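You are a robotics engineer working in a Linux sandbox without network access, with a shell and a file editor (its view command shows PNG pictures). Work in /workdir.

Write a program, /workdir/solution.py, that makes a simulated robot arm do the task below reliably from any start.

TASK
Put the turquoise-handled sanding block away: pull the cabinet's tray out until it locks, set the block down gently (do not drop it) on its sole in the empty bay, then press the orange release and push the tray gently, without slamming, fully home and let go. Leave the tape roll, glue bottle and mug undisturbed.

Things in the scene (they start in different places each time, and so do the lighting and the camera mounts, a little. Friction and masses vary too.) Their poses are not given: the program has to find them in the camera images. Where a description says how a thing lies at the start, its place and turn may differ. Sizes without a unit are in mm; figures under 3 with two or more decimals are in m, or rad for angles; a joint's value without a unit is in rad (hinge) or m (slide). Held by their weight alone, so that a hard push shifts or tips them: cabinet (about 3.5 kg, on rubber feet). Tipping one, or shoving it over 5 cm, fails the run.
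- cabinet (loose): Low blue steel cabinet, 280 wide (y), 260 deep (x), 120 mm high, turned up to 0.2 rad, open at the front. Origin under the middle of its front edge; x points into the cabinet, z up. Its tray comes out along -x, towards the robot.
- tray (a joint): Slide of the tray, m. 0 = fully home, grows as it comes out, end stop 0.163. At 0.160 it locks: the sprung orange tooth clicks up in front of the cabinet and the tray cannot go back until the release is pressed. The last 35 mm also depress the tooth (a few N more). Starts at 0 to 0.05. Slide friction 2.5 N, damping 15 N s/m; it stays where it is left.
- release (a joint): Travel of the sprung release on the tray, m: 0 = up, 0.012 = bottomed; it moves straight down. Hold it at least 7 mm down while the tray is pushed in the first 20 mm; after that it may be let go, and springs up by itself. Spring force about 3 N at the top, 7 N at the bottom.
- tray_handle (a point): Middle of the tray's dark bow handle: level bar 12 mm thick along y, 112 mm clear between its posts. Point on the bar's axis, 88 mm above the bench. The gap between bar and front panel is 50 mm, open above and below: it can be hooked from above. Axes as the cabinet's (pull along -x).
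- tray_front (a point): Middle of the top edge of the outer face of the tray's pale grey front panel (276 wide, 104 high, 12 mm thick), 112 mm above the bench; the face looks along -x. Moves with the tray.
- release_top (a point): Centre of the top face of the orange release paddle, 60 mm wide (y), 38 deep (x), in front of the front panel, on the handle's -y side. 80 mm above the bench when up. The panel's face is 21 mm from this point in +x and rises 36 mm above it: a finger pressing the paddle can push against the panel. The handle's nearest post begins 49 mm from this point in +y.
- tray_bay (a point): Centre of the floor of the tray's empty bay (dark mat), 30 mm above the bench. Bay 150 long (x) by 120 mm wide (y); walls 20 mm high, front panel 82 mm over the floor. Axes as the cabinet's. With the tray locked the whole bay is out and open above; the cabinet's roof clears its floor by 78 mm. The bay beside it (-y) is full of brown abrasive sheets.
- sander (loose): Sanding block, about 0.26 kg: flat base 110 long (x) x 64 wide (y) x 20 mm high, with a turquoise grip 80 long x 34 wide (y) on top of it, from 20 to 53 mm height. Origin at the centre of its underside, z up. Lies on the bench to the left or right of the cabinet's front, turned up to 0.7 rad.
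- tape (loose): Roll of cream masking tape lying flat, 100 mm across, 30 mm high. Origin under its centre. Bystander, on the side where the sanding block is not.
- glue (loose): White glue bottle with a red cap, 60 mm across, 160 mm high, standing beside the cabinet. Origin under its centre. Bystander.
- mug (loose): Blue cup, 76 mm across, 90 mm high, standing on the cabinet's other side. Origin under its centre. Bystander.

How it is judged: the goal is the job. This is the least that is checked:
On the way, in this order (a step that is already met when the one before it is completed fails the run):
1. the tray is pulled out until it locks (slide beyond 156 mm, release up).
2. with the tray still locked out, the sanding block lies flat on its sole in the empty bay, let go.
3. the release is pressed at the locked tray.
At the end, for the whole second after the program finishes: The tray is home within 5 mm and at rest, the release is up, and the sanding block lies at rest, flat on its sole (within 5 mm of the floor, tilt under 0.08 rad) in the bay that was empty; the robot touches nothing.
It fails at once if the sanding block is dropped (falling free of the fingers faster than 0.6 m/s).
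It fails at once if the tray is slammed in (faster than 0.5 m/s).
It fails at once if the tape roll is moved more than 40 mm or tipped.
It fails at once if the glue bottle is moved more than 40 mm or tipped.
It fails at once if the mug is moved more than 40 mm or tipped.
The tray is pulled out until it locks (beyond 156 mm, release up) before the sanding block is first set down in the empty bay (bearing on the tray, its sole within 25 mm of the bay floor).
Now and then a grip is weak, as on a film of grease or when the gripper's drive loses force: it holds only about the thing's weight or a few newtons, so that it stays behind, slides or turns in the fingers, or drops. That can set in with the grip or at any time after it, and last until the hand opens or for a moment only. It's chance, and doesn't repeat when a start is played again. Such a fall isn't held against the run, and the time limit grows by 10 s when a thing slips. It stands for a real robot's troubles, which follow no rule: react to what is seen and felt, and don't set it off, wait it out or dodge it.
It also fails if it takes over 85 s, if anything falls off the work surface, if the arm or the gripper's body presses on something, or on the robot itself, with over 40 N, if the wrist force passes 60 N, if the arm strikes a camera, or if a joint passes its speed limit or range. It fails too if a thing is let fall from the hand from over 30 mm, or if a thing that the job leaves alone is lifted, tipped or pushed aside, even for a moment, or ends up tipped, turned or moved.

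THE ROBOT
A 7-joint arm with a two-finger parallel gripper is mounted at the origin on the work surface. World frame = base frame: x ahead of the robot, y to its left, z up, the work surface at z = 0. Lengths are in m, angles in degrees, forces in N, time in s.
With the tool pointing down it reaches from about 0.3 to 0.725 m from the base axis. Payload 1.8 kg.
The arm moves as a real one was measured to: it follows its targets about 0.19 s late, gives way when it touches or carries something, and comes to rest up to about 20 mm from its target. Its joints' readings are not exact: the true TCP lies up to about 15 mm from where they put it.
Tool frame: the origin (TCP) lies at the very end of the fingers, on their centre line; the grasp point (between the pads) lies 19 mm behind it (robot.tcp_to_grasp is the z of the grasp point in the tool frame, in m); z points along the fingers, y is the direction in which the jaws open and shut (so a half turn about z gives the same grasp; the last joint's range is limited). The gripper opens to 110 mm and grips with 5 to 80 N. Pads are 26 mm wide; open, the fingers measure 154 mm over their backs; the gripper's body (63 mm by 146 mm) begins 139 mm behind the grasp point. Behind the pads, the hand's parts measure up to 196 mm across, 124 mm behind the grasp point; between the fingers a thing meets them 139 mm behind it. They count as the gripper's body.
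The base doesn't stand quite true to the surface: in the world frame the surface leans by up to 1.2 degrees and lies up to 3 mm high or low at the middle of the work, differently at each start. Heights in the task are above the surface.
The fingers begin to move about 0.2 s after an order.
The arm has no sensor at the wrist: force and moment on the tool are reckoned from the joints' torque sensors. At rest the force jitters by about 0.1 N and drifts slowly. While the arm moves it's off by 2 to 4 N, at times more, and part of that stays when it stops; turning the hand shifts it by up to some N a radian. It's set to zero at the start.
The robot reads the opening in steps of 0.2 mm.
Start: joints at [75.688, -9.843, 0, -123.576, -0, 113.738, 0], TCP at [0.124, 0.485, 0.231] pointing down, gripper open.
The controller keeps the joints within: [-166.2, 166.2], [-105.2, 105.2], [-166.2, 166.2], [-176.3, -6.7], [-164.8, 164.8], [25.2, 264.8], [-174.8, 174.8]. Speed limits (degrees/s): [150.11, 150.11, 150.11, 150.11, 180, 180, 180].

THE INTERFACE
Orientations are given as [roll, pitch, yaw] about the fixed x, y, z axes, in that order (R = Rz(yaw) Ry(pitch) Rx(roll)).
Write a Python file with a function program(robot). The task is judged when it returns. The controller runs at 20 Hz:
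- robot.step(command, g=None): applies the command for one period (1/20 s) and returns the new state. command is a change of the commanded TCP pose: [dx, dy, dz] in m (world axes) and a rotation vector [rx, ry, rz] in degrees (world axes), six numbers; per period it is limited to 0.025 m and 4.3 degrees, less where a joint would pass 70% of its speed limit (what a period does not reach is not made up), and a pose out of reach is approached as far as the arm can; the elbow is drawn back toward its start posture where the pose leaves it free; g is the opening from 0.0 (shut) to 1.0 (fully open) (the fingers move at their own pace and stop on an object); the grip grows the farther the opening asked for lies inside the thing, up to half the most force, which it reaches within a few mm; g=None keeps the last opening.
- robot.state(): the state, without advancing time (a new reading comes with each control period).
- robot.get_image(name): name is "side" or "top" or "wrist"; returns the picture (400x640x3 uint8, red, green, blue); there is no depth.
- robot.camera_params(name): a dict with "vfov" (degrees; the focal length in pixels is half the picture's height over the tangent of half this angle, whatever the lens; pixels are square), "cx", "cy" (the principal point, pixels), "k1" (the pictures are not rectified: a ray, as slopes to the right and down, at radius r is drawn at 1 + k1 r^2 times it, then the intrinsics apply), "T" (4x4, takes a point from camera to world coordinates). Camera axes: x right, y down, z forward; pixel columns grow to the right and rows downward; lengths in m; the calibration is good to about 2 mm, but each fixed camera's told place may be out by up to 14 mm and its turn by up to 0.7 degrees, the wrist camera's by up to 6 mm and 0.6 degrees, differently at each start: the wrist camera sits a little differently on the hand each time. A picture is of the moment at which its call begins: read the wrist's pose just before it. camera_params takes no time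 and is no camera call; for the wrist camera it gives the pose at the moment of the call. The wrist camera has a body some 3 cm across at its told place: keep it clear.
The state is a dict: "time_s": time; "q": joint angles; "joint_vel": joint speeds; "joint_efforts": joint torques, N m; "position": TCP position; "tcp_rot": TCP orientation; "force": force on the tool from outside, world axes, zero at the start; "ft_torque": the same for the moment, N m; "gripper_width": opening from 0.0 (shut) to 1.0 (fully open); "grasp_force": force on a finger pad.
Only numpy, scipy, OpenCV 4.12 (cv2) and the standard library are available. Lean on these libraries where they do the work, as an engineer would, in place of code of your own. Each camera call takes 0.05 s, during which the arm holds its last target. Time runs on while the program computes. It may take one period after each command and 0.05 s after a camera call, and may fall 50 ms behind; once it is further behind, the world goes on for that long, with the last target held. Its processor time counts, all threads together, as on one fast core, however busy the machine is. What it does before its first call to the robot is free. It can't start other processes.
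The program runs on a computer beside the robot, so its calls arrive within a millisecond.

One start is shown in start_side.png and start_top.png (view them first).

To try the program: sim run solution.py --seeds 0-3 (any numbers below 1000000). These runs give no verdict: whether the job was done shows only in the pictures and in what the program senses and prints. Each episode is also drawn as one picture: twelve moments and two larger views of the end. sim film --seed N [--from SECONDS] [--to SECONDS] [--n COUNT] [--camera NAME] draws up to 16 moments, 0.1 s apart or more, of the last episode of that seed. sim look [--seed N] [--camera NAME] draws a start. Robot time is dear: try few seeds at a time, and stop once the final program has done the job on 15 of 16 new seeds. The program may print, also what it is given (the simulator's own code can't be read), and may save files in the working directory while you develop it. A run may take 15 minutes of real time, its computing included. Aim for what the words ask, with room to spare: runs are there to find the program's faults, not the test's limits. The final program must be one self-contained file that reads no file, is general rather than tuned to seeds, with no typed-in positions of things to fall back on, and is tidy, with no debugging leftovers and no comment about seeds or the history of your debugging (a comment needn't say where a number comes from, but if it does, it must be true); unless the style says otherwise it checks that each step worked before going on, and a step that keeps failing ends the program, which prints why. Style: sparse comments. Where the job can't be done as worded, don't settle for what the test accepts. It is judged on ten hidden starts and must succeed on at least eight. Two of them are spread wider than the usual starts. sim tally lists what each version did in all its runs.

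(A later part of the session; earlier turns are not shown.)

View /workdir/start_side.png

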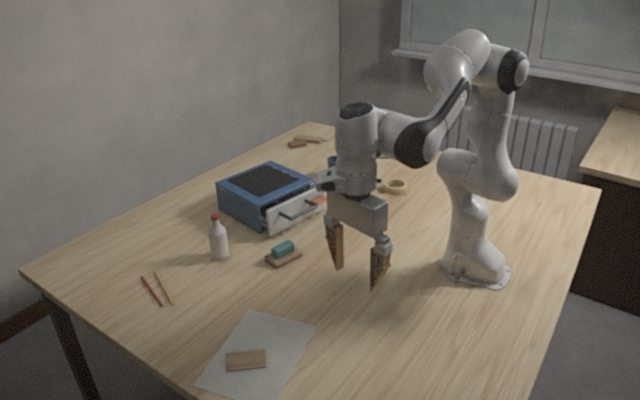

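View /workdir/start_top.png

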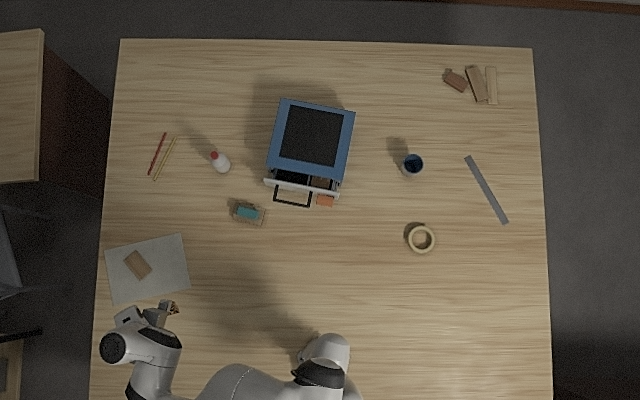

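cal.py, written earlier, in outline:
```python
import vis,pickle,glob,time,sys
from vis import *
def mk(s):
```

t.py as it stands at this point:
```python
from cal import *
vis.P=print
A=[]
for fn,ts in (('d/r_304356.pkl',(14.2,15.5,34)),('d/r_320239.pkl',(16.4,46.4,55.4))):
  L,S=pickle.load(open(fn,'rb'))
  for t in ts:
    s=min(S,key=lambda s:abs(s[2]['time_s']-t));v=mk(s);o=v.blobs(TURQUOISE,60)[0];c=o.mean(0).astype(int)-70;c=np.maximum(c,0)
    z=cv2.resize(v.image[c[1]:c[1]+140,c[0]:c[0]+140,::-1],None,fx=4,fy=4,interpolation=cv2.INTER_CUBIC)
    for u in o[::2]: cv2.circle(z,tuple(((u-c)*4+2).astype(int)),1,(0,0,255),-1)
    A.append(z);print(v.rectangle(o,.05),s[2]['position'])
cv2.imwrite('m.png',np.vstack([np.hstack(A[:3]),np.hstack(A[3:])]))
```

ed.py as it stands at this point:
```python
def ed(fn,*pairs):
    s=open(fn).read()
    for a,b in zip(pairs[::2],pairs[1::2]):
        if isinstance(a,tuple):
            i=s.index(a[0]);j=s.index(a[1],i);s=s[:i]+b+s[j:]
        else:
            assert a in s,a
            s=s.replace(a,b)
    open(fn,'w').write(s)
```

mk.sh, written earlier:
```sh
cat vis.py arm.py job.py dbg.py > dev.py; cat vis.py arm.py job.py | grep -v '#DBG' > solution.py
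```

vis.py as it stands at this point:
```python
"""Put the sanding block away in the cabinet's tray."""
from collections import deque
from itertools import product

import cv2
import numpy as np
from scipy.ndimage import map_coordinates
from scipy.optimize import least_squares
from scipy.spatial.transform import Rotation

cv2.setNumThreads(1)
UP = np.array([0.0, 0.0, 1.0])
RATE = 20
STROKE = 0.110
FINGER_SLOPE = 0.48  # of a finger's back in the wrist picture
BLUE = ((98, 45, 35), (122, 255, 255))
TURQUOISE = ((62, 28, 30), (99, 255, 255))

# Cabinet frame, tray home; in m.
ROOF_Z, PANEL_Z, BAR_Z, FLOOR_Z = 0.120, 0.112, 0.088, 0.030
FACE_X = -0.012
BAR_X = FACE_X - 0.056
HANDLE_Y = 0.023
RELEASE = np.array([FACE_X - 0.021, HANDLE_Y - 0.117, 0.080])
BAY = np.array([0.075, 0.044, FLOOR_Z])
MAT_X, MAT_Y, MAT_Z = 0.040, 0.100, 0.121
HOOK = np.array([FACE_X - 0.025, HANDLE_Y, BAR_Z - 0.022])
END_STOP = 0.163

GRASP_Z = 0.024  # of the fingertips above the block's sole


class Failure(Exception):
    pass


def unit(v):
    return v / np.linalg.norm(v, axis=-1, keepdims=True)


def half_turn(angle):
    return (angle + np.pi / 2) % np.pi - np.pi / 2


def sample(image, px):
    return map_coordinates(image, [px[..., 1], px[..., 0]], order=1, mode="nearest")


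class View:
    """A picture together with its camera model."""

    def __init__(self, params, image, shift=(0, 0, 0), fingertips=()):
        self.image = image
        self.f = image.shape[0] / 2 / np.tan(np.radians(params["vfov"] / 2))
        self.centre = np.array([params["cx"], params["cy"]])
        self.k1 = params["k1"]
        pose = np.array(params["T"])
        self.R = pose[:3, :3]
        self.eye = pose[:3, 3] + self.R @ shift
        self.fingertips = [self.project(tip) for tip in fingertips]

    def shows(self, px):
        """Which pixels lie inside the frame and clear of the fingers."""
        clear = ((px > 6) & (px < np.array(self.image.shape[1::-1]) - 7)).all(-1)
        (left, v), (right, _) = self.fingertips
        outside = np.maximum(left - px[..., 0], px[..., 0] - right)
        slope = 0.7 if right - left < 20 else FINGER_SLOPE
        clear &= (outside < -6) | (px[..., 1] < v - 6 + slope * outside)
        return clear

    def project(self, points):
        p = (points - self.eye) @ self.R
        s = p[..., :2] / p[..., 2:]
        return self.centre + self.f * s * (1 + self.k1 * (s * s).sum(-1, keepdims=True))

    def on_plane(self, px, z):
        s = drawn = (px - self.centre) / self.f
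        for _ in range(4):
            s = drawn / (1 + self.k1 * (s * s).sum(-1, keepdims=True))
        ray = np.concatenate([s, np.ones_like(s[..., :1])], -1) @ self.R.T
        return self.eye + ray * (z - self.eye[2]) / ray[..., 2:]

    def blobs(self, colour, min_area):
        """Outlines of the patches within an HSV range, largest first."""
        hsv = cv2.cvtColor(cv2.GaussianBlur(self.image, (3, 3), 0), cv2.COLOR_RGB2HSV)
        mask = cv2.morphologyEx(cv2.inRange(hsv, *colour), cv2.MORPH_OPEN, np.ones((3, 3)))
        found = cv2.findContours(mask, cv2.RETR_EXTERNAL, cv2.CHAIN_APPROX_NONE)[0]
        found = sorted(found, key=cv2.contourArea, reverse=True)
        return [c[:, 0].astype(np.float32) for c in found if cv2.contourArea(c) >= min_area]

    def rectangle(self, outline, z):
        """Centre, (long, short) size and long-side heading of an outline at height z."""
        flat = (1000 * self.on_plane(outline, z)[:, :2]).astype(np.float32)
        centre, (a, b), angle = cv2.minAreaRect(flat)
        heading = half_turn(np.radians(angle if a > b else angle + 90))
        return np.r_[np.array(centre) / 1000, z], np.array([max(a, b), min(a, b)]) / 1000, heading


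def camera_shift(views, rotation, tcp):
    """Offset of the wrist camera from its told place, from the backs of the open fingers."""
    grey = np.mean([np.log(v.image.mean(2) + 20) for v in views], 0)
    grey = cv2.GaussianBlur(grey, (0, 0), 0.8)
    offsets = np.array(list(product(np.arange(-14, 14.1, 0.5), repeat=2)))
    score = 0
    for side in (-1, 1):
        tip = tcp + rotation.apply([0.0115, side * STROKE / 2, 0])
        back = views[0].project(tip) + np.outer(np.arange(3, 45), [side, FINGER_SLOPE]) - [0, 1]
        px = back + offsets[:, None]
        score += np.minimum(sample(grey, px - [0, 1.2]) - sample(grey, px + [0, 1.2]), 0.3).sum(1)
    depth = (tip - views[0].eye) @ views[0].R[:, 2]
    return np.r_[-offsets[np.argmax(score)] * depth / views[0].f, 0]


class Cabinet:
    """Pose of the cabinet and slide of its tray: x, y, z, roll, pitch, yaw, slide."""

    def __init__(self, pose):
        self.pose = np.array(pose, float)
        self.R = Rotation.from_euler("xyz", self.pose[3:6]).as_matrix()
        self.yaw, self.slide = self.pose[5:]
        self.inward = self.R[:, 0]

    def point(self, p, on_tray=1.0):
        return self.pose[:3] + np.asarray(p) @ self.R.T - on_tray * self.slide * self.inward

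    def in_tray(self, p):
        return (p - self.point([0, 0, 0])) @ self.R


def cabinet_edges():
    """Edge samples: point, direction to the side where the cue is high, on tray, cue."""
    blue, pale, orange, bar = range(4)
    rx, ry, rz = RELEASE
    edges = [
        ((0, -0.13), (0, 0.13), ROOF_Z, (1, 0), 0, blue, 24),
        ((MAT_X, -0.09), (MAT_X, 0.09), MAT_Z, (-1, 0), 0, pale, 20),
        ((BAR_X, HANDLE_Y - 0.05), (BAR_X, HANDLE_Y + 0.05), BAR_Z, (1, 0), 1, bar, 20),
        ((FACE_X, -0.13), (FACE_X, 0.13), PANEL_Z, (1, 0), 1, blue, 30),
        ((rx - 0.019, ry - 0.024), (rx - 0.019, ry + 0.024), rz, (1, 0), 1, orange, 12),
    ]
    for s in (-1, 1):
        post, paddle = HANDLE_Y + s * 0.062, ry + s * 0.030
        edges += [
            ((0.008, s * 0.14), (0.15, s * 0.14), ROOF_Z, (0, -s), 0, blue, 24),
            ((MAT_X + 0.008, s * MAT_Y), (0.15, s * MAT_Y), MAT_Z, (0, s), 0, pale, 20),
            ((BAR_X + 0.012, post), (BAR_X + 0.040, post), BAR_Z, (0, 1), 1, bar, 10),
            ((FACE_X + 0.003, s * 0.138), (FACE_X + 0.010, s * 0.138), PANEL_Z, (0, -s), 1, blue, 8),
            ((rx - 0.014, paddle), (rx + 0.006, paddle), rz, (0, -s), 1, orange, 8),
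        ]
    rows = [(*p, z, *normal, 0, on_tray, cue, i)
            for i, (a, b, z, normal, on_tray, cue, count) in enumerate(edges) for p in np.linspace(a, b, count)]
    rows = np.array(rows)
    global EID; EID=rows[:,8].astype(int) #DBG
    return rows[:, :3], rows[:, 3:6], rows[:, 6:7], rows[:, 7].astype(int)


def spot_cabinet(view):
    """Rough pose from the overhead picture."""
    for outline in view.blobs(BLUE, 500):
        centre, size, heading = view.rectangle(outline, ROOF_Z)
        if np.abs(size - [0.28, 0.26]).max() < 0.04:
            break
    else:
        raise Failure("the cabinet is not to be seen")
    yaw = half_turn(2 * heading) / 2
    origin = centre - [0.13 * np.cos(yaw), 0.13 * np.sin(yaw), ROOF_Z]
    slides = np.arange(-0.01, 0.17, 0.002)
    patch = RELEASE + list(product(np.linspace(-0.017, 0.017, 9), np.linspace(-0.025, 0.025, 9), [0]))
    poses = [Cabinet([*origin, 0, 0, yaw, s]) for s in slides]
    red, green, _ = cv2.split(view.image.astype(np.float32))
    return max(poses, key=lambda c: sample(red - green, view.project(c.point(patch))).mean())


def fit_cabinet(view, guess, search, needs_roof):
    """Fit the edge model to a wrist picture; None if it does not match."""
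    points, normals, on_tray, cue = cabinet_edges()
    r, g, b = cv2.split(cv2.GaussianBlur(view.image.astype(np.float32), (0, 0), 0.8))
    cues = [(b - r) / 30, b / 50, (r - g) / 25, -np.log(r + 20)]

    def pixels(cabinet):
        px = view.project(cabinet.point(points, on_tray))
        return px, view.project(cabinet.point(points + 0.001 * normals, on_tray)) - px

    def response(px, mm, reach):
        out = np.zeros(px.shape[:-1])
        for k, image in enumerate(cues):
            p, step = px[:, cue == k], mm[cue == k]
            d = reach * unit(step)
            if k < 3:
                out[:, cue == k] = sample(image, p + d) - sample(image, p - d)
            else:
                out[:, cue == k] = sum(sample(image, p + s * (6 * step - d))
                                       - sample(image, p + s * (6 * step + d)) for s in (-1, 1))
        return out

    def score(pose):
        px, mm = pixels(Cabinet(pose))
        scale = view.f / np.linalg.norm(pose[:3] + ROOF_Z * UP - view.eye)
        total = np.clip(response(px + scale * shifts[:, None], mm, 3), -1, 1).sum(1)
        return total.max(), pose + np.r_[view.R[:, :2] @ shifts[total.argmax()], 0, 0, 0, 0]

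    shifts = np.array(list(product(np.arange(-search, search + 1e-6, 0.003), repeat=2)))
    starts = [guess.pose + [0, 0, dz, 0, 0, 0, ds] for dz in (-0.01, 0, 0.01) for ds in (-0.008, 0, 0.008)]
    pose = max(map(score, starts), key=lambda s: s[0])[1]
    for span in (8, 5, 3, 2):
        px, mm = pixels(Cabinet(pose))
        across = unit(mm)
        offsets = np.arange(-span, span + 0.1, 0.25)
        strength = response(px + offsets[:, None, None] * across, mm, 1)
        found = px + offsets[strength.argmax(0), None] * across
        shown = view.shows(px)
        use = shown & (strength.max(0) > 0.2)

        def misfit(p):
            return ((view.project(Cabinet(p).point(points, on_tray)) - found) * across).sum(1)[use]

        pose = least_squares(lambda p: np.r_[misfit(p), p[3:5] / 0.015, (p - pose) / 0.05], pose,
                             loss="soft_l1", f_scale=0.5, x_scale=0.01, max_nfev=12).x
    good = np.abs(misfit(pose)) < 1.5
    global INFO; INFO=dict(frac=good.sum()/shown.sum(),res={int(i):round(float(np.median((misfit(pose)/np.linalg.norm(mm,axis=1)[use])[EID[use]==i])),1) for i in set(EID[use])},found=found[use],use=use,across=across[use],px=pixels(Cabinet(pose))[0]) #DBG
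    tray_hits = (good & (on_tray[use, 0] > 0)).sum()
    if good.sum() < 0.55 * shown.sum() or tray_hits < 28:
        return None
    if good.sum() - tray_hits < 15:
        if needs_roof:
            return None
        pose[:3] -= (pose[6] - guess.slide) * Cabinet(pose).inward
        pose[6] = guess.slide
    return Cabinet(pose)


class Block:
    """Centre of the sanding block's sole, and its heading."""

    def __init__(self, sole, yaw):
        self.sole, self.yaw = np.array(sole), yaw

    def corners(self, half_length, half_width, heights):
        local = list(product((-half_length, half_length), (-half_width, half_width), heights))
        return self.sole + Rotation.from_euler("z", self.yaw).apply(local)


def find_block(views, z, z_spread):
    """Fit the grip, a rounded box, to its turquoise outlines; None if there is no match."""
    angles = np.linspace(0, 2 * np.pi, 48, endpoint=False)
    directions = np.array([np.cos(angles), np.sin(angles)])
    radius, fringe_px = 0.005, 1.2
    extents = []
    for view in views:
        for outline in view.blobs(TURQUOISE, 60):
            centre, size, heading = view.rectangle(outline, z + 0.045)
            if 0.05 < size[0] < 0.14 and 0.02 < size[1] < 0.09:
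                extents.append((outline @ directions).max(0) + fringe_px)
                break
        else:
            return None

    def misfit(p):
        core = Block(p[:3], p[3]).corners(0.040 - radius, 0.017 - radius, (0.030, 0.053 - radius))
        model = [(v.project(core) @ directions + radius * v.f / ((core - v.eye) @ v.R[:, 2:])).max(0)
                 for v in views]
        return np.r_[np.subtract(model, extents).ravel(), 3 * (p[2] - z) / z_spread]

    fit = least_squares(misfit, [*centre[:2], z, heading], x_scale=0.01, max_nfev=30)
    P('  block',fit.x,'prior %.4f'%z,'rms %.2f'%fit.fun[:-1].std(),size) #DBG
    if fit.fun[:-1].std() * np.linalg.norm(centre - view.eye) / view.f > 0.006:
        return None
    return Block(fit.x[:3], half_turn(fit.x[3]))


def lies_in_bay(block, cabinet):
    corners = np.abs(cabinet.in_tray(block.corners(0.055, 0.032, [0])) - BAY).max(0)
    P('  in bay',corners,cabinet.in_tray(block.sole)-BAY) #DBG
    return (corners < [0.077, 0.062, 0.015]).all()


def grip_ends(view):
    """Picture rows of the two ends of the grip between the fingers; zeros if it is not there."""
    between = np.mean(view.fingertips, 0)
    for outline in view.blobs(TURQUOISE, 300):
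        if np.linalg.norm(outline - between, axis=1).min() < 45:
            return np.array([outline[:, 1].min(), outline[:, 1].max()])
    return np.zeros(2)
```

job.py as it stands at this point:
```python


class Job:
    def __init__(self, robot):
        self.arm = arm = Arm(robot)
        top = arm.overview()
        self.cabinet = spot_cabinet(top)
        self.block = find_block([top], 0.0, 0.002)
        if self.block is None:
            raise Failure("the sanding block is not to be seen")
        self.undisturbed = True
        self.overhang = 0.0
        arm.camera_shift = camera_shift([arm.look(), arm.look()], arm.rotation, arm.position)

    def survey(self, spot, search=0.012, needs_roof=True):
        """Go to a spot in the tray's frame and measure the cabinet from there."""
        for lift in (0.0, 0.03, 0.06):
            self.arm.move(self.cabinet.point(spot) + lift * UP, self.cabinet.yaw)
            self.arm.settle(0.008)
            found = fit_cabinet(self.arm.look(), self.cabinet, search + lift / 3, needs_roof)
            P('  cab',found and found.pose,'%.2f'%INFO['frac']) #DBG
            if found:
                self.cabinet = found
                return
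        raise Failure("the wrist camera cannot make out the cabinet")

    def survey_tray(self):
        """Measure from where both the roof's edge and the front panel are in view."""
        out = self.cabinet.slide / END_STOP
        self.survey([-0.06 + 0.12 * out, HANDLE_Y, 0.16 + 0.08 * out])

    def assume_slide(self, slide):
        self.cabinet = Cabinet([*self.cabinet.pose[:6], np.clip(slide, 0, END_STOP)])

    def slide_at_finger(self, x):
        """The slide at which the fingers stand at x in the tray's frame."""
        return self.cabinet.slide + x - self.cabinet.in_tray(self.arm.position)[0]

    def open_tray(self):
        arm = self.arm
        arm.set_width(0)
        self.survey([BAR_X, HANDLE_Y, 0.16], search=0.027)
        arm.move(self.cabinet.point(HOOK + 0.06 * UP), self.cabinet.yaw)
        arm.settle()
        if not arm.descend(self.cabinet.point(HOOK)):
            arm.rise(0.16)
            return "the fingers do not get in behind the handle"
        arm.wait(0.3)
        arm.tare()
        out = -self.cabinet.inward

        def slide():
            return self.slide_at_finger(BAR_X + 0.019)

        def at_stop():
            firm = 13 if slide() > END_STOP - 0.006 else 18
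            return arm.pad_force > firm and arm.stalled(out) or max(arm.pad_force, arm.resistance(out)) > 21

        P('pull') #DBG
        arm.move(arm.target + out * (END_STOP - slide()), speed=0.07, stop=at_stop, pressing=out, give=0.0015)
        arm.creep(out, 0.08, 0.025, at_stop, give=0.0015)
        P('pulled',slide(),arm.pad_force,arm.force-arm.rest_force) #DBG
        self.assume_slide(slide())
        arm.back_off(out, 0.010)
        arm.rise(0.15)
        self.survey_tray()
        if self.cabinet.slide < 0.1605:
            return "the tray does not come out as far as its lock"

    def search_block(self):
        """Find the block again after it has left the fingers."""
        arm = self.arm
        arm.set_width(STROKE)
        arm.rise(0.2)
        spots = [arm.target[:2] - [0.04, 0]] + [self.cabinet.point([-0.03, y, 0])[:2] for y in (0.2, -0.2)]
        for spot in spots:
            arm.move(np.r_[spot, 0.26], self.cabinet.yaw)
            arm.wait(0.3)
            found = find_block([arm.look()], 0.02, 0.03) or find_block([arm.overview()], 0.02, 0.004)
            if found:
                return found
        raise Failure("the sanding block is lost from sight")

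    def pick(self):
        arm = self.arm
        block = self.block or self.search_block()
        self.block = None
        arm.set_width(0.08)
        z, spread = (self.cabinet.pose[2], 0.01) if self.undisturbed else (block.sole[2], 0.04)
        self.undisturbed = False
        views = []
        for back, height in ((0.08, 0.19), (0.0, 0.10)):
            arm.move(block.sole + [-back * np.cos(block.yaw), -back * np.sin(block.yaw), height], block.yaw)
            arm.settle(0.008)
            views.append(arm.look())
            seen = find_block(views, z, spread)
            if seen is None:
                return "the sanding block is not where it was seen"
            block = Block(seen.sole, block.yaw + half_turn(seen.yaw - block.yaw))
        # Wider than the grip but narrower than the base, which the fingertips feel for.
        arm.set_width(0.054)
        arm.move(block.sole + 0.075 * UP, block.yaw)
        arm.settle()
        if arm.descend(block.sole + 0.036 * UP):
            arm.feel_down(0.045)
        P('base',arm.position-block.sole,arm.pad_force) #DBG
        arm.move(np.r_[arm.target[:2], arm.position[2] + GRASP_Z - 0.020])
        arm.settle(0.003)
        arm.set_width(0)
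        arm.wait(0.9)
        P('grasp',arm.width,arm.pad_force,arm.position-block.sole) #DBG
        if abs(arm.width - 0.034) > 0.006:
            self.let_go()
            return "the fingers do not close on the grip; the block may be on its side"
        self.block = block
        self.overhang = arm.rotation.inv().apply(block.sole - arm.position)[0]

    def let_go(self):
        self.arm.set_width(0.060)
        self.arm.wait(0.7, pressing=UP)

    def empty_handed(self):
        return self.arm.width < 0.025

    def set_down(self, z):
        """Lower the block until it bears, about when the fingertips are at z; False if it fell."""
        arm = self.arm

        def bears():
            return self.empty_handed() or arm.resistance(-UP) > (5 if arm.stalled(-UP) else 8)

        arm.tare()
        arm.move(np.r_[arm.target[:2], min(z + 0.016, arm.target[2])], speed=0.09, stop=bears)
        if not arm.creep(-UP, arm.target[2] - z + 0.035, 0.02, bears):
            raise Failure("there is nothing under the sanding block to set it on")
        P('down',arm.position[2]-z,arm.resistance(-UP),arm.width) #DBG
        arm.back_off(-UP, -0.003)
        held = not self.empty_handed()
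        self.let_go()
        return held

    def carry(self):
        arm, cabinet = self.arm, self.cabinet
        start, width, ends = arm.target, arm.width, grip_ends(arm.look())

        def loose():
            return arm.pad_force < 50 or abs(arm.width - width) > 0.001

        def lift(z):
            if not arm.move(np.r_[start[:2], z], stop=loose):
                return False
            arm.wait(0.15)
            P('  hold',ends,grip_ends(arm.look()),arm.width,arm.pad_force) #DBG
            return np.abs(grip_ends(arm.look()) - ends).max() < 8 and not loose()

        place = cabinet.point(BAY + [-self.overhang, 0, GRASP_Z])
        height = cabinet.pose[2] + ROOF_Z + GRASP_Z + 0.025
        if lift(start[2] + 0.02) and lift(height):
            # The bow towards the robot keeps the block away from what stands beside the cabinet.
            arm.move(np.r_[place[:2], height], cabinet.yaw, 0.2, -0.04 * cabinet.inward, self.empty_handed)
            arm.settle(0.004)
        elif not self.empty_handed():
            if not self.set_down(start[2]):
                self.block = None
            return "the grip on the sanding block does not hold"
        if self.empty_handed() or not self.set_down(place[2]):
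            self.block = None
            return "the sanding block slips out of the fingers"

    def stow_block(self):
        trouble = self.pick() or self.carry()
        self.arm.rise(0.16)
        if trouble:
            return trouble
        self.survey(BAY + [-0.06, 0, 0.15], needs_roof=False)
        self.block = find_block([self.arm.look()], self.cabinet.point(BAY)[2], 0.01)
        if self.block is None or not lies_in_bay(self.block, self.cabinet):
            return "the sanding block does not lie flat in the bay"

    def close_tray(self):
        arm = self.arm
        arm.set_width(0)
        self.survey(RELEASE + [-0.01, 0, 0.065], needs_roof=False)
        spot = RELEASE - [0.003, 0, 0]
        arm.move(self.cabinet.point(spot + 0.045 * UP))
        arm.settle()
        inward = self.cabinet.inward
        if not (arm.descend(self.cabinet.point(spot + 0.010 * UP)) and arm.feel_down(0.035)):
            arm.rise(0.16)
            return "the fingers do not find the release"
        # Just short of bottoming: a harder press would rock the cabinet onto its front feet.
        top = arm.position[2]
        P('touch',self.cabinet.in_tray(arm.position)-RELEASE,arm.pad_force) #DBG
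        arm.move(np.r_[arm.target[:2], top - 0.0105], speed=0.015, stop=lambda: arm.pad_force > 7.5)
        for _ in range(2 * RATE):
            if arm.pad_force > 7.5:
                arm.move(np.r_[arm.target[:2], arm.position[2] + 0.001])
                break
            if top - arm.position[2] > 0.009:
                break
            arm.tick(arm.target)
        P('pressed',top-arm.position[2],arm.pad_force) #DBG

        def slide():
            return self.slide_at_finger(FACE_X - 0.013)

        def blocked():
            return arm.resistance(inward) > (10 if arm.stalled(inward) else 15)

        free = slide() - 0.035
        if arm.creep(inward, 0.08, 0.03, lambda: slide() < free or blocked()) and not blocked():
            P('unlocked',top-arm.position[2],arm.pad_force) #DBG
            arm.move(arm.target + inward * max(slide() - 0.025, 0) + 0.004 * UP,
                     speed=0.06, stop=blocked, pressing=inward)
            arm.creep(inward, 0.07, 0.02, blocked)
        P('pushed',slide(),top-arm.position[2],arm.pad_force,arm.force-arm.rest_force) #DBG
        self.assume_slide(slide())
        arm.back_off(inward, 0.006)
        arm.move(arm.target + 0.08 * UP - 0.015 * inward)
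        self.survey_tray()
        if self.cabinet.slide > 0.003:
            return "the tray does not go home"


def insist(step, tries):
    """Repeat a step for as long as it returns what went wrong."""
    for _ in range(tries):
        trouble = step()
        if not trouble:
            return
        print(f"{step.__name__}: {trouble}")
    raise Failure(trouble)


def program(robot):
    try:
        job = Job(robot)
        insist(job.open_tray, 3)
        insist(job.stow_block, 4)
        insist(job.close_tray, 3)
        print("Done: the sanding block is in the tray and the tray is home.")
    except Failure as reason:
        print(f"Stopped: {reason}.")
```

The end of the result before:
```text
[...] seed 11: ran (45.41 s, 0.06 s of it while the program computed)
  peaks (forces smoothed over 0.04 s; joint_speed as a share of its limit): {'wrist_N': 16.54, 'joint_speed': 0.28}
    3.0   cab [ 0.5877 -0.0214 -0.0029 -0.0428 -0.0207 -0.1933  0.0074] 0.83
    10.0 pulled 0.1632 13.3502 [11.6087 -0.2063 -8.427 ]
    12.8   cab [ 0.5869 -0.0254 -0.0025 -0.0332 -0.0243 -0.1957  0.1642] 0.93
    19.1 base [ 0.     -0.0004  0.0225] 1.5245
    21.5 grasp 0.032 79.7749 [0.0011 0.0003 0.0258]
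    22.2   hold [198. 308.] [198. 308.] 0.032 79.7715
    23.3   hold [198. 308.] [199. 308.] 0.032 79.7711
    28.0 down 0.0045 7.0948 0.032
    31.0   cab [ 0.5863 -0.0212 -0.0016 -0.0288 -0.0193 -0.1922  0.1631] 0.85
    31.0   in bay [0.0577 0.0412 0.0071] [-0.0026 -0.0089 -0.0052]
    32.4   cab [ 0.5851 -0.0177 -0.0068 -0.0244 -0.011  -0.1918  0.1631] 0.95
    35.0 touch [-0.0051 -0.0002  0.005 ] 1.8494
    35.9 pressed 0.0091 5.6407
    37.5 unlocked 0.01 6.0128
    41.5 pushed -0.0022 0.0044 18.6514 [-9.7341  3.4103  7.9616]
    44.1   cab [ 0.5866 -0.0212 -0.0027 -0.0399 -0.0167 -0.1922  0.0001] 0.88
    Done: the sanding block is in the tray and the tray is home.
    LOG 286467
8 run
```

```bash
cd /workdir; cat > inj.py <<'E'

_carry=Job.carry;F={}
def carry(self):
    F.setdefault('job',self);return _carry(self)
Job.carry=carry
def step(s,c,g=None):
    j=F.get('job')
    if j and F.get('n',0)<5:
        p=j.cabinet.in_tray(j.arm.position)
        if F.get('n') or (p[2]>.15 and abs(p[1]-BAY[1])<DIST):
            F['n']=F.get('n',0)+1;g=.4
            if F['n']==1:P('INJECT',p)
    return s.r.step(c,g)
Spy.step=step
E
cat > inj.sh <<'E'
for a in "$@"; do s=${a%:*}; (cat dev.py inj.py; echo "DIST=${a#*:}") > fault_$s.py; sim run fault_$s.py --seeds $s | grep -v -e printed -e 'pull' -e touch -e pressed -e unlocked -e hold; done
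E
sh inj.sh 4:0.3 5:0.11 6:0.17 7:0.08
```

```text
seed 4: ran (68.72 s, 0.12 s of it while the program computed)
  peaks (forces smoothed over 0.04 s; joint_speed as a share of its limit): {'wrist_N': 14.78, 'joint_speed': 0.29}
    0.1   block [ 0.442   0.4716 -0.     -0.3059] prior 0.0000 rms 0.45 [0.0754 0.0382]
    3.1   cab [ 0.6596 -0.0045  0.0001 -0.0399 -0.0052 -0.167   0.0306] 0.88
    12.7   cab [ 0.6584 -0.0077  0.0009 -0.0197 -0.0001 -0.1701  0.1638] 0.93
    15.1   block [ 0.456   0.4604 -0.0029 -0.2892] prior 0.0009 rms 0.29 [0.0787 0.0326]
    16.4   block [ 0.454   0.4608  0.002  -0.2882] prior 0.0009 rms 1.36 [0.0797 0.0321]
    19.8 base [-0.0006 -0.0007  0.0236] 3.899
    21.2 grasp 0.0332 23.1944 [0.0015 0.0016 0.026 ]
    22.9 down -0.0049 5.3533 0.0334
    26.2   block [ 0.4562  0.4615 -0.0042 -0.2938] prior 0.0020 rms 0.34 [0.0788 0.0326]
    27.5   block [ 0.4541  0.4624  0.0017 -0.2887] prior 0.0020 rms 1.43 [0.079  0.0321]
    30.4 base [-0.0012 -0.0011  0.024 ] 1.7622
    31.9 grasp 0.0318 79.989 [0.0014 0.0015 0.0263]
    34.6 INJECT [-0.0966  0.3409  0.1762]
    stow_block: the sanding block slips out of the fingers
    37.7   block [ 0.4531  0.2968 -0.0303 -0.4634] prior 0.0200 rms 0.74 [0.0718 0.0327]
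    39.2   block [ 0.4607  0.2973 -0.0039 -0.4713] prior -0.0303 rms 0.31 [0.0855 0.0354]
    40.4   block [ 0.4591  0.2979  0.001  -0.4721] prior -0.0303 rms 1.15 [0.0898 0.0362]
    43.4 base [-0.     -0.0001  0.0242] 2.4611
    45.5 grasp 0.0318 79.928 [0.0023 0.0012 0.0278]
    51.5 down 0.0047 8.4752 0.0318
    54.5   cab [ 0.6583 -0.0045  0.0012 -0.0229  0.0043 -0.1664  0.163 ] 0.88
    54.5   block [ 0.5757  0.051   0.0271 -0.175 ] prior 0.0306 rms 0.31 [0.0783 0.0329]
    54.5   in bay [0.0581 0.036  0.0045] [-0.0028 -0.0035 -0.0036]
    55.9   cab [ 0.6566 -0.0004 -0.0009 -0.0233  0.0041 -0.1643  0.163 ] 0.96
    64.7 pushed -0.0039 0.007 14.3295 [-10.6759   1.6856   9.2963]
    67.4   cab [ 0.6587 -0.0052  0.0004 -0.0358  0.0001 -0.1669  0.0001] 0.90
    Done: the sanding block is in the tray and the tray is home.
    LOG 316228
seed 4 drawn, picture: /workdir/pics/film_40_4.png
1 run
seed 5: ran (48.65 s, 0.05 s of it while the program computed)
  peaks (forces smoothed over 0.04 s; joint_speed as a share of its limit): {'wrist_N': 15.89, 'joint_speed': 0.42}
    0.1   block [ 0.5445  0.4165 -0.     -0.4841] prior 0.0000 rms 0.47 [0.0759 0.038 ]
    3.5   cab [ 0.7008 -0.0607 -0.0007 -0.0149 -0.0103 -0.0967  0.0031] 0.83
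    13.8   cab [ 0.6994 -0.064  -0.0002 -0.0018 -0.0042 -0.0992  0.1634] 0.93
    16.1   block [ 0.5503  0.407   0.0057 -0.5072] prior -0.0002 rms 0.28 [0.0814 0.0341]
    17.4   block [ 0.549   0.4083  0.0091 -0.5026] prior -0.0002 rms 1.35 [0.0821 0.0337]
    20.5 base [-0.0005 -0.      0.0198] 2.2816
    22.1 grasp 0.0318 79.9509 [0.0017 0.0014 0.0219]
    25.6 INJECT [0.0105 0.1526 0.1709]
    stow_block: the sanding block slips out of the fingers
    31.6   block [ 0.6465 -0.032  -0.0121 -0.8158] prior 0.0200 rms 2.22 [0.0843 0.0289]
    stow_block: the sanding block is not where it was seen
    38.5   block [ 0.6461 -0.0313 -0.0132 -0.8171] prior 0.0200 rms 2.23 [0.084  0.0288]
    stow_block: the sanding block is not where it was seen
    45.4   block [ 0.6462 -0.0303 -0.0155 -0.813 ] prior 0.0200 rms 2.22 [0.0842 0.029 ]
    stow_block: the sanding block is not where it was seen
    Stopped: the sanding block is not where it was seen.
    LOG 308643
seed 5 drawn, picture: /workdir/pics/film_41_5.png
1 run
seed 6: ran (31.66 s, 0.06 s of it while the program computed)
  peaks (forces smoothed over 0.04 s; joint_speed as a share of its limit): {'wrist_N': 15.79, 'joint_speed': 0.32}
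    0.1   block [ 0.4135 -0.354  -0.0001 -0.8379] prior 0.0000 rms 0.48 [0.0719 0.0288]
    2.9   cab [ 0.6829  0.0686  0.0069 -0.0485  0.0087 -0.0503  0.0485] 0.76
    12.4   cab [ 0.6836  0.0649  0.0082 -0.0142  0.0076 -0.0581  0.1632] 0.94
    14.7   block [ 0.4073 -0.3532  0.0064 -0.8713] prior 0.0082 rms 0.34 [0.0796 0.0336]
    15.9   block [ 0.4081 -0.3516  0.0072 -0.8683] prior 0.0082 rms 1.18 [0.082  0.0332]
    18.5 base [0.0005 0.0002 0.0187] 3.2354
    20.6 grasp 0.0322 79.591 [ 0.0025 -0.0006  0.0227]
    24.2 INJECT [-0.0299 -0.1218  0.1697]
    stow_block: the sanding block slips out of the fingers
    Stopped: the sanding block is lost from sight.
    LOG 355531
seed 6 drawn, picture: /workdir/pics/film_42_6.png
1 run
seed 7: ran (69.42 s, 0.12 s of it while the program computed)
  peaks (forces smoothed over 0.04 s; joint_speed as a share of its limit): {'wrist_N': 22.25, 'joint_speed': 0.59}
    0.1   block [ 0.4511 -0.25   -0.0001  1.4096] prior 0.0000 rms 0.36 [0.0748 0.0331]
    3.1   cab [ 0.5879 -0.0529  0.0037 -0.0164 -0.0055 -0.1083  0.0148] 0.87
    13.1   cab [ 0.5869 -0.0568  0.0039 -0.0062 -0.0129 -0.1118  0.1639] 0.94
    15.1   block [ 0.4345 -0.2628 -0.0053  1.3792] prior 0.0039 rms 0.32 [0.0777 0.0326]
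    16.4   block [ 0.4366 -0.2624 -0.0105  1.3816] prior 0.0039 rms 1.35 [0.0787 0.0322]
    19.5 base [-0.0015  0.001   0.0282] 1.7367
    20.9 grasp 0.0318 79.9432 [ 0.0024 -0.0011  0.0304]
    24.1 INJECT [ 0.0251 -0.0343  0.1709]
    stow_block: the sanding block slips out of the fingers
    26.6   block [ 0.5009 -0.0088  0.0591  0.2356] prior 0.0200 rms 0.50 [0.0886 0.0387]
    27.5   block [ 0.499  -0.009   0.0486  0.2648] prior 0.0591 rms 0.63 [0.0772 0.0349]
    28.7   block [ 0.4996 -0.0067  0.0519  0.2715] prior 0.0591 rms 1.76 [0.084  0.0353]
    30.2 base [-0.001   0.0001  0.0371] 4.6277
    32.3 grasp 0.0318 79.8576 [0.001  0.     0.0409]
    36.2 down 0.0353 16.5296 0.0318
    39.1   cab [ 0.5879 -0.0526  0.0044  0.0009 -0.0137 -0.1072  0.1597] 0.85
    39.1   block [ 0.5004 -0.004   0.047  -0.0954] prior 0.0333 rms 0.55 [0.0839 0.0364]
    39.1   in bay [0.0623 0.0376 0.0146] [-0.0069 -0.0049  0.0138]
    40.5   cab [ 0.5849 -0.0484  0.0001 -0.0025 -0.0025 -0.1044  0.1597] 0.93
    47.1 pushed 0.0632 0.0071 27.0836 [-15.307   -0.6747  10.0992]
    49.9   cab [ 0.5884 -0.0541  0.0035 -0.0057 -0.0199 -0.1104  0.0659] 0.93
    close_tray: the tray does not go home
    51.2   cab [ 0.5834 -0.0502  0.0006 -0.0007  0.0043 -0.1064  0.0649] 0.99
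    56.3 pushed 0.0611 0.0112 19.83 [-10.2318   2.0173   6.3716]
    59.0   cab [ 0.5887 -0.0543  0.0033 -0.0084 -0.0219 -0.11    0.0662] 0.93
    close_tray: the tray does not go home
    60.3   cab [ 0.5838 -0.0503  0.0009 -0.0004  0.0007 -0.1072  0.0649] 0.98
    65.4 pushed 0.0612 0.0111 19.8591 [-11.2447   0.1504   9.054 ]
    68.1   cab [ 0.5886 -0.0542  0.0033 -0.0066 -0.021  -0.1103  0.0661] 0.91
    close_tray: the tray does not go home
    Stopped: the tray does not go home.
    LOG 273435
seed 7 drawn, picture: /workdir/pics/film_43_7.png
1 run
```

```bash
cd /workdir; cp d/r_308643.pkl d/f5.pkl; cp d/r_355531.pkl d/f6.pkl; cp d/r_273435.pkl d/f7.pkl; cat > t.py <<'E'
from cal import *
A=[]
for fn,ts in (('d/f5.pkl',(28,31.6,33)),('d/f6.pkl',(26.5,28,30)),('d/f7.pkl',(26.6,28.7,32.3)),('d/f7.pkl',(33.9,39.1,49.9))):
  L,S=pickle.load(open(fn,'rb'));S=[s for s in S if s[0]=='wrist']
  A.append(np.hstack([min(S,key=lambda s:abs(s[2]['time_s']-t))[3][...,::-1] for t in ts]))
cv2.imwrite('m.png',np.vstack(A))
E
python3 t.py
```

View /workdir/m.png

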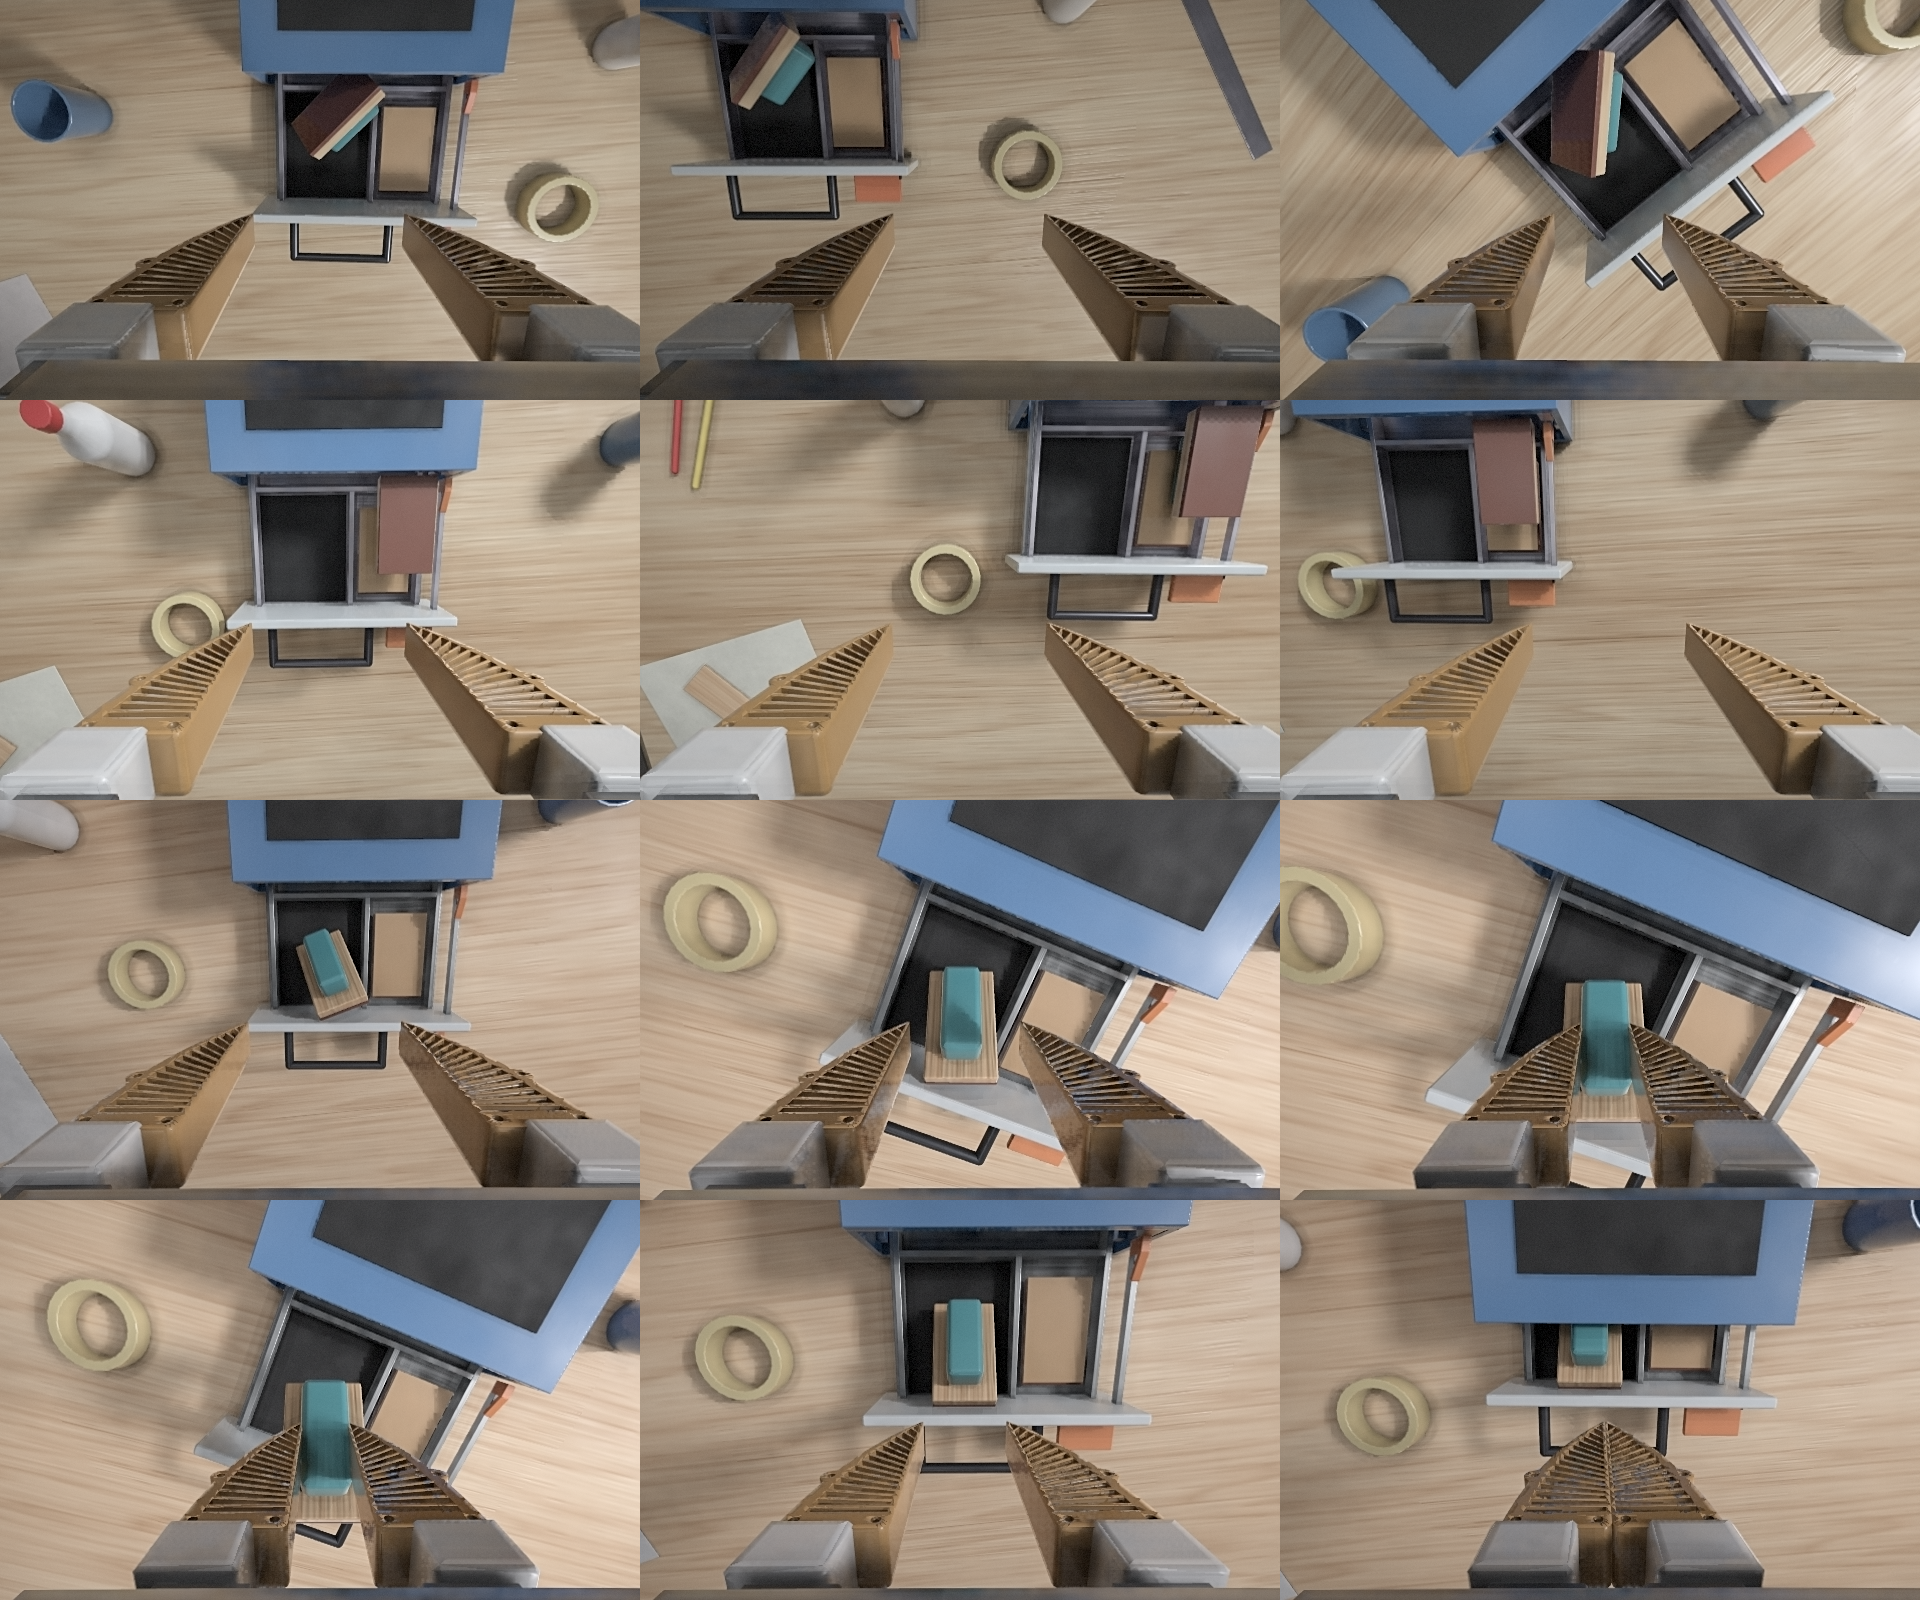

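```bash
cd /workdir; python3 - <<'E'
from ed import ed
ed('vis.py',"0.062, 0.015]","0.062, 0.012]")
ed('job.py',("    def set_down","    def carry"),'''    def set_down(self, z):
        """Lower the block until it bears and let go; True if that was with the fingertips near z."""
        arm = self.arm

        def bears():
            return self.empty_handed() or arm.resistance(-UP) > (5 if arm.stalled(-UP) else 8)

        def lower():
            if not arm.creep(-UP, arm.target[2] - z + 0.035, 0.02, bears):
                raise Failure("there is nothing under the sanding block to set it on")
            P('down',arm.position[2]-z,arm.resistance(-UP),arm.width,arm.pad_force) #DBG
            arm.back_off(-UP, -0.003)
            return arm.position[2] < z + 0.012

        arm.tare()
        arm.move(np.r_[arm.target[:2], min(z + 0.016, arm.target[2])], speed=0.09, stop=bears)
        seated = lower()
        if not seated and not self.empty_handed():
            # It hangs askew: a light grip lets it swing flat as the hand sinks.
            arm.set_width(arm.width + 0.001)
            arm.wait(0.5, pressing=UP)
            arm.tare()
            seated = lower()
        seated = seated and not self.empty_handed()
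        self.let_go()
        return seated

''',
("        place = cabinet.point(BAY","    def stow_block"),'''        def give_up():
            over_bench = abs(cabinet.in_tray(arm.target)[1]) > 0.23
            return self.empty_handed() or (loose() and over_bench)

        place = cabinet.point(BAY + [-self.overhang, 0, GRASP_Z])
        height = cabinet.pose[2] + ROOF_Z + GRASP_Z + 0.025
        lifted = lift(start[2] + 0.02) and lift(height)
        # The bow towards the robot keeps the block away from what stands beside the cabinet.
        if lifted and arm.move(np.r_[place[:2], height], cabinet.yaw, 0.2, -0.04 * cabinet.inward, give_up):
            self.block = None
            if not loose():
                arm.settle(0.006)
            return None if self.set_down(place[2]) else "the sanding block is not set down on the bay's floor"
        if self.empty_handed() or not self.set_down(start[2]) or lifted:
            self.block = None
        return "the grip on the sanding block does not hold"

''',"the sanding block is lost from sight","the sanding block's grip is not to be seen; it may have turned over")
E
sh mk.sh; sh inj.sh 7:0.08 | grep -v '  block'; sed -i 's/g=.4$/g=G/; s/<5:/<N:/' inj.py;  sh inj.sh '4:0.35;G=.298;N=25' '9:0.004;G=.4;N=5' | grep -v '  block'
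```

```text
seed 7: ran (86.23 s, 0.13 s of it while the program computed)
  peaks (forces smoothed over 0.04 s; joint_speed as a share of its limit): {'wrist_N': 16.67, 'joint_speed': 0.59}
    3.1   cab [ 0.5879 -0.0529  0.0037 -0.0164 -0.0055 -0.1083  0.0148] 0.87
    13.1   cab [ 0.5867 -0.0566  0.0038 -0.005  -0.0113 -0.1118  0.1638] 0.95
    19.5 base [-0.0015  0.0009  0.0279] 3.3948
    21.0 grasp 0.0318 79.9561 [ 0.0025 -0.0012  0.0301]
    24.2 INJECT [ 0.0249 -0.0341  0.171 ]
    24.7 down 0.1221 0.9192 0.0182 0.0
    stow_block: the sanding block is not set down on the bay's floor
    32.0 base [-0.0011  0.0006  0.0351] 2.3429
    34.2 grasp 0.0316 79.933 [ 0.0008 -0.      0.039 ]
    38.1 down 0.0322 13.2059 0.0316 79.9718
    39.6 down 0.0323 5.2356 0.0328 30.5433
    stow_block: the sanding block is not set down on the bay's floor
    48.6 base [0.001  0.0002 0.0226] 3.0505
    50.6 grasp 0.0324 50.6659 [0.0014 0.0008 0.0265]
    53.4 down -0.0043 9.6869 0.0326 51.5967
    60.2 base [0.0009 0.0001 0.0234] 1.6687
    62.5 grasp 0.0316 79.9896 [0.0002 0.0003 0.0268]
    67.7 down -0.0007 6.7307 0.0316 79.9956
    70.8   cab [ 0.588  -0.0526  0.0044 -0.0019 -0.0154 -0.1061  0.1593] 0.88
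    70.8   in bay [0.0585 0.0389 0.0039] [-0.0034 -0.0068 -0.003 ]
    72.2   cab [ 0.5849 -0.0485 -0.0002 -0.0003 -0.0021 -0.1056  0.1593] 0.93
    82.1 pushed -0.0029 0.006 16.9216 [-9.9742  2.0671 10.6395]
    84.9   cab [ 0.588  -0.0534  0.0037 -0.0121 -0.0127 -0.1069  0.0001] 0.88
    Done: the sanding block is in the tray and the tray is home.
    LOG 273435
seed 7 drawn, picture: /workdir/pics/film_44_7.png
1 run
seed 4: ran (60.87 s, 0.12 s of it while the program computed)
  peaks (forces smoothed over 0.04 s; joint_speed as a share of its limit): {'wrist_N': 14.99, 'joint_speed': 0.29}
    3.1   cab [ 0.6596 -0.0045  0.0001 -0.0399 -0.0052 -0.167   0.0306] 0.88
    12.8   cab [ 0.6586 -0.0078  0.0007 -0.0209 -0.0018 -0.1702  0.1639] 0.97
    19.8 base [-0.0004 -0.0007  0.0235] 4.4542
    21.3 grasp 0.032 79.9212 [0.0016 0.0016 0.026 ]
    23.8 INJECT [-0.1068  0.386   0.1744]
    26.6 down -0.0016 10.4761 0.032 80.0021
    35.6 base [ 0.0001 -0.0005  0.0255] 2.4752
    38.0 grasp 0.032 79.8456 [0.0013 0.0004 0.0296]
    44.0 down 0.0062 7.2319 0.032 79.9864
    47.0   cab [ 0.6586 -0.0046  0.0011 -0.0227  0.0025 -0.1657  0.1627] 0.88
    47.1   in bay [0.0584 0.036  0.004 ] [-0.0031 -0.0035 -0.0031]
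    48.4   cab [ 0.6567 -0.0002 -0.0013 -0.0227  0.0056 -0.1638  0.1627] 0.92
    56.9 pushed -0.0034 0.0073 14.8674 [-10.3488  -0.2229   6.5682]
    59.5   cab [ 0.6589 -0.0053  0.0004 -0.0375 -0.0011 -0.1669  0.0002] 0.90
    Done: the sanding block is in the tray and the tray is home.
    LOG 316228
seed 4 drawn, picture: /workdir/pics/film_45_4.png
1 run
seed 9: ran (58.41 s, 0.11 s of it while the program computed)
  peaks (forces smoothed over 0.04 s; joint_speed as a share of its limit): {'wrist_N': 16.25, 'joint_speed': 0.29}
    3.2   cab [ 0.6242 -0.0597  0.0028 -0.028  -0.0033  0.1068  0.0359] 0.85
    13.0   cab [ 0.6225 -0.0644  0.0032 -0.0237  0.0052  0.1024  0.1635] 0.96
    18.5 base [ 0.0006 -0.0002  0.0207] 2.575
    20.6 grasp 0.0322 79.5119 [ 0.0021 -0.0001  0.0248]
    24.2 INJECT [0.0612 0.0403 0.1715]
    24.7 down 0.1208 2.6513 0.0182 0.0
    stow_block: the sanding block is not set down on the bay's floor
    33.0 base [0.001  0.0003 0.0226] 3.1937
    35.2 grasp 0.032 79.6335 [0.0003 0.001  0.026 ]
    40.2 down -0.0003 8.0608 0.032 79.6737
    43.2   cab [ 0.6211 -0.0614  0.0035 -0.0218  0.0066  0.1074  0.1602] 0.79
    43.3   in bay [0.0554 0.0377 0.002 ] [ 0.0002 -0.0054 -0.0009]
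    44.6   cab [ 0.6187 -0.0574 -0.0002 -0.0182  0.012   0.1066  0.1602] 0.91
    54.4 pushed -0.0044 0.0089 10.1413 [-10.2007  -1.6103   7.9709]
    57.1   cab [ 0.6234 -0.0611  0.003  -0.0324  0.0036  0.1057  0.0003] 0.88
    Done: the sanding block is in the tray and the tray is home.
    LOG 335511
seed 9 drawn, picture: /workdir/pics/film_46_9.png
1 run
```

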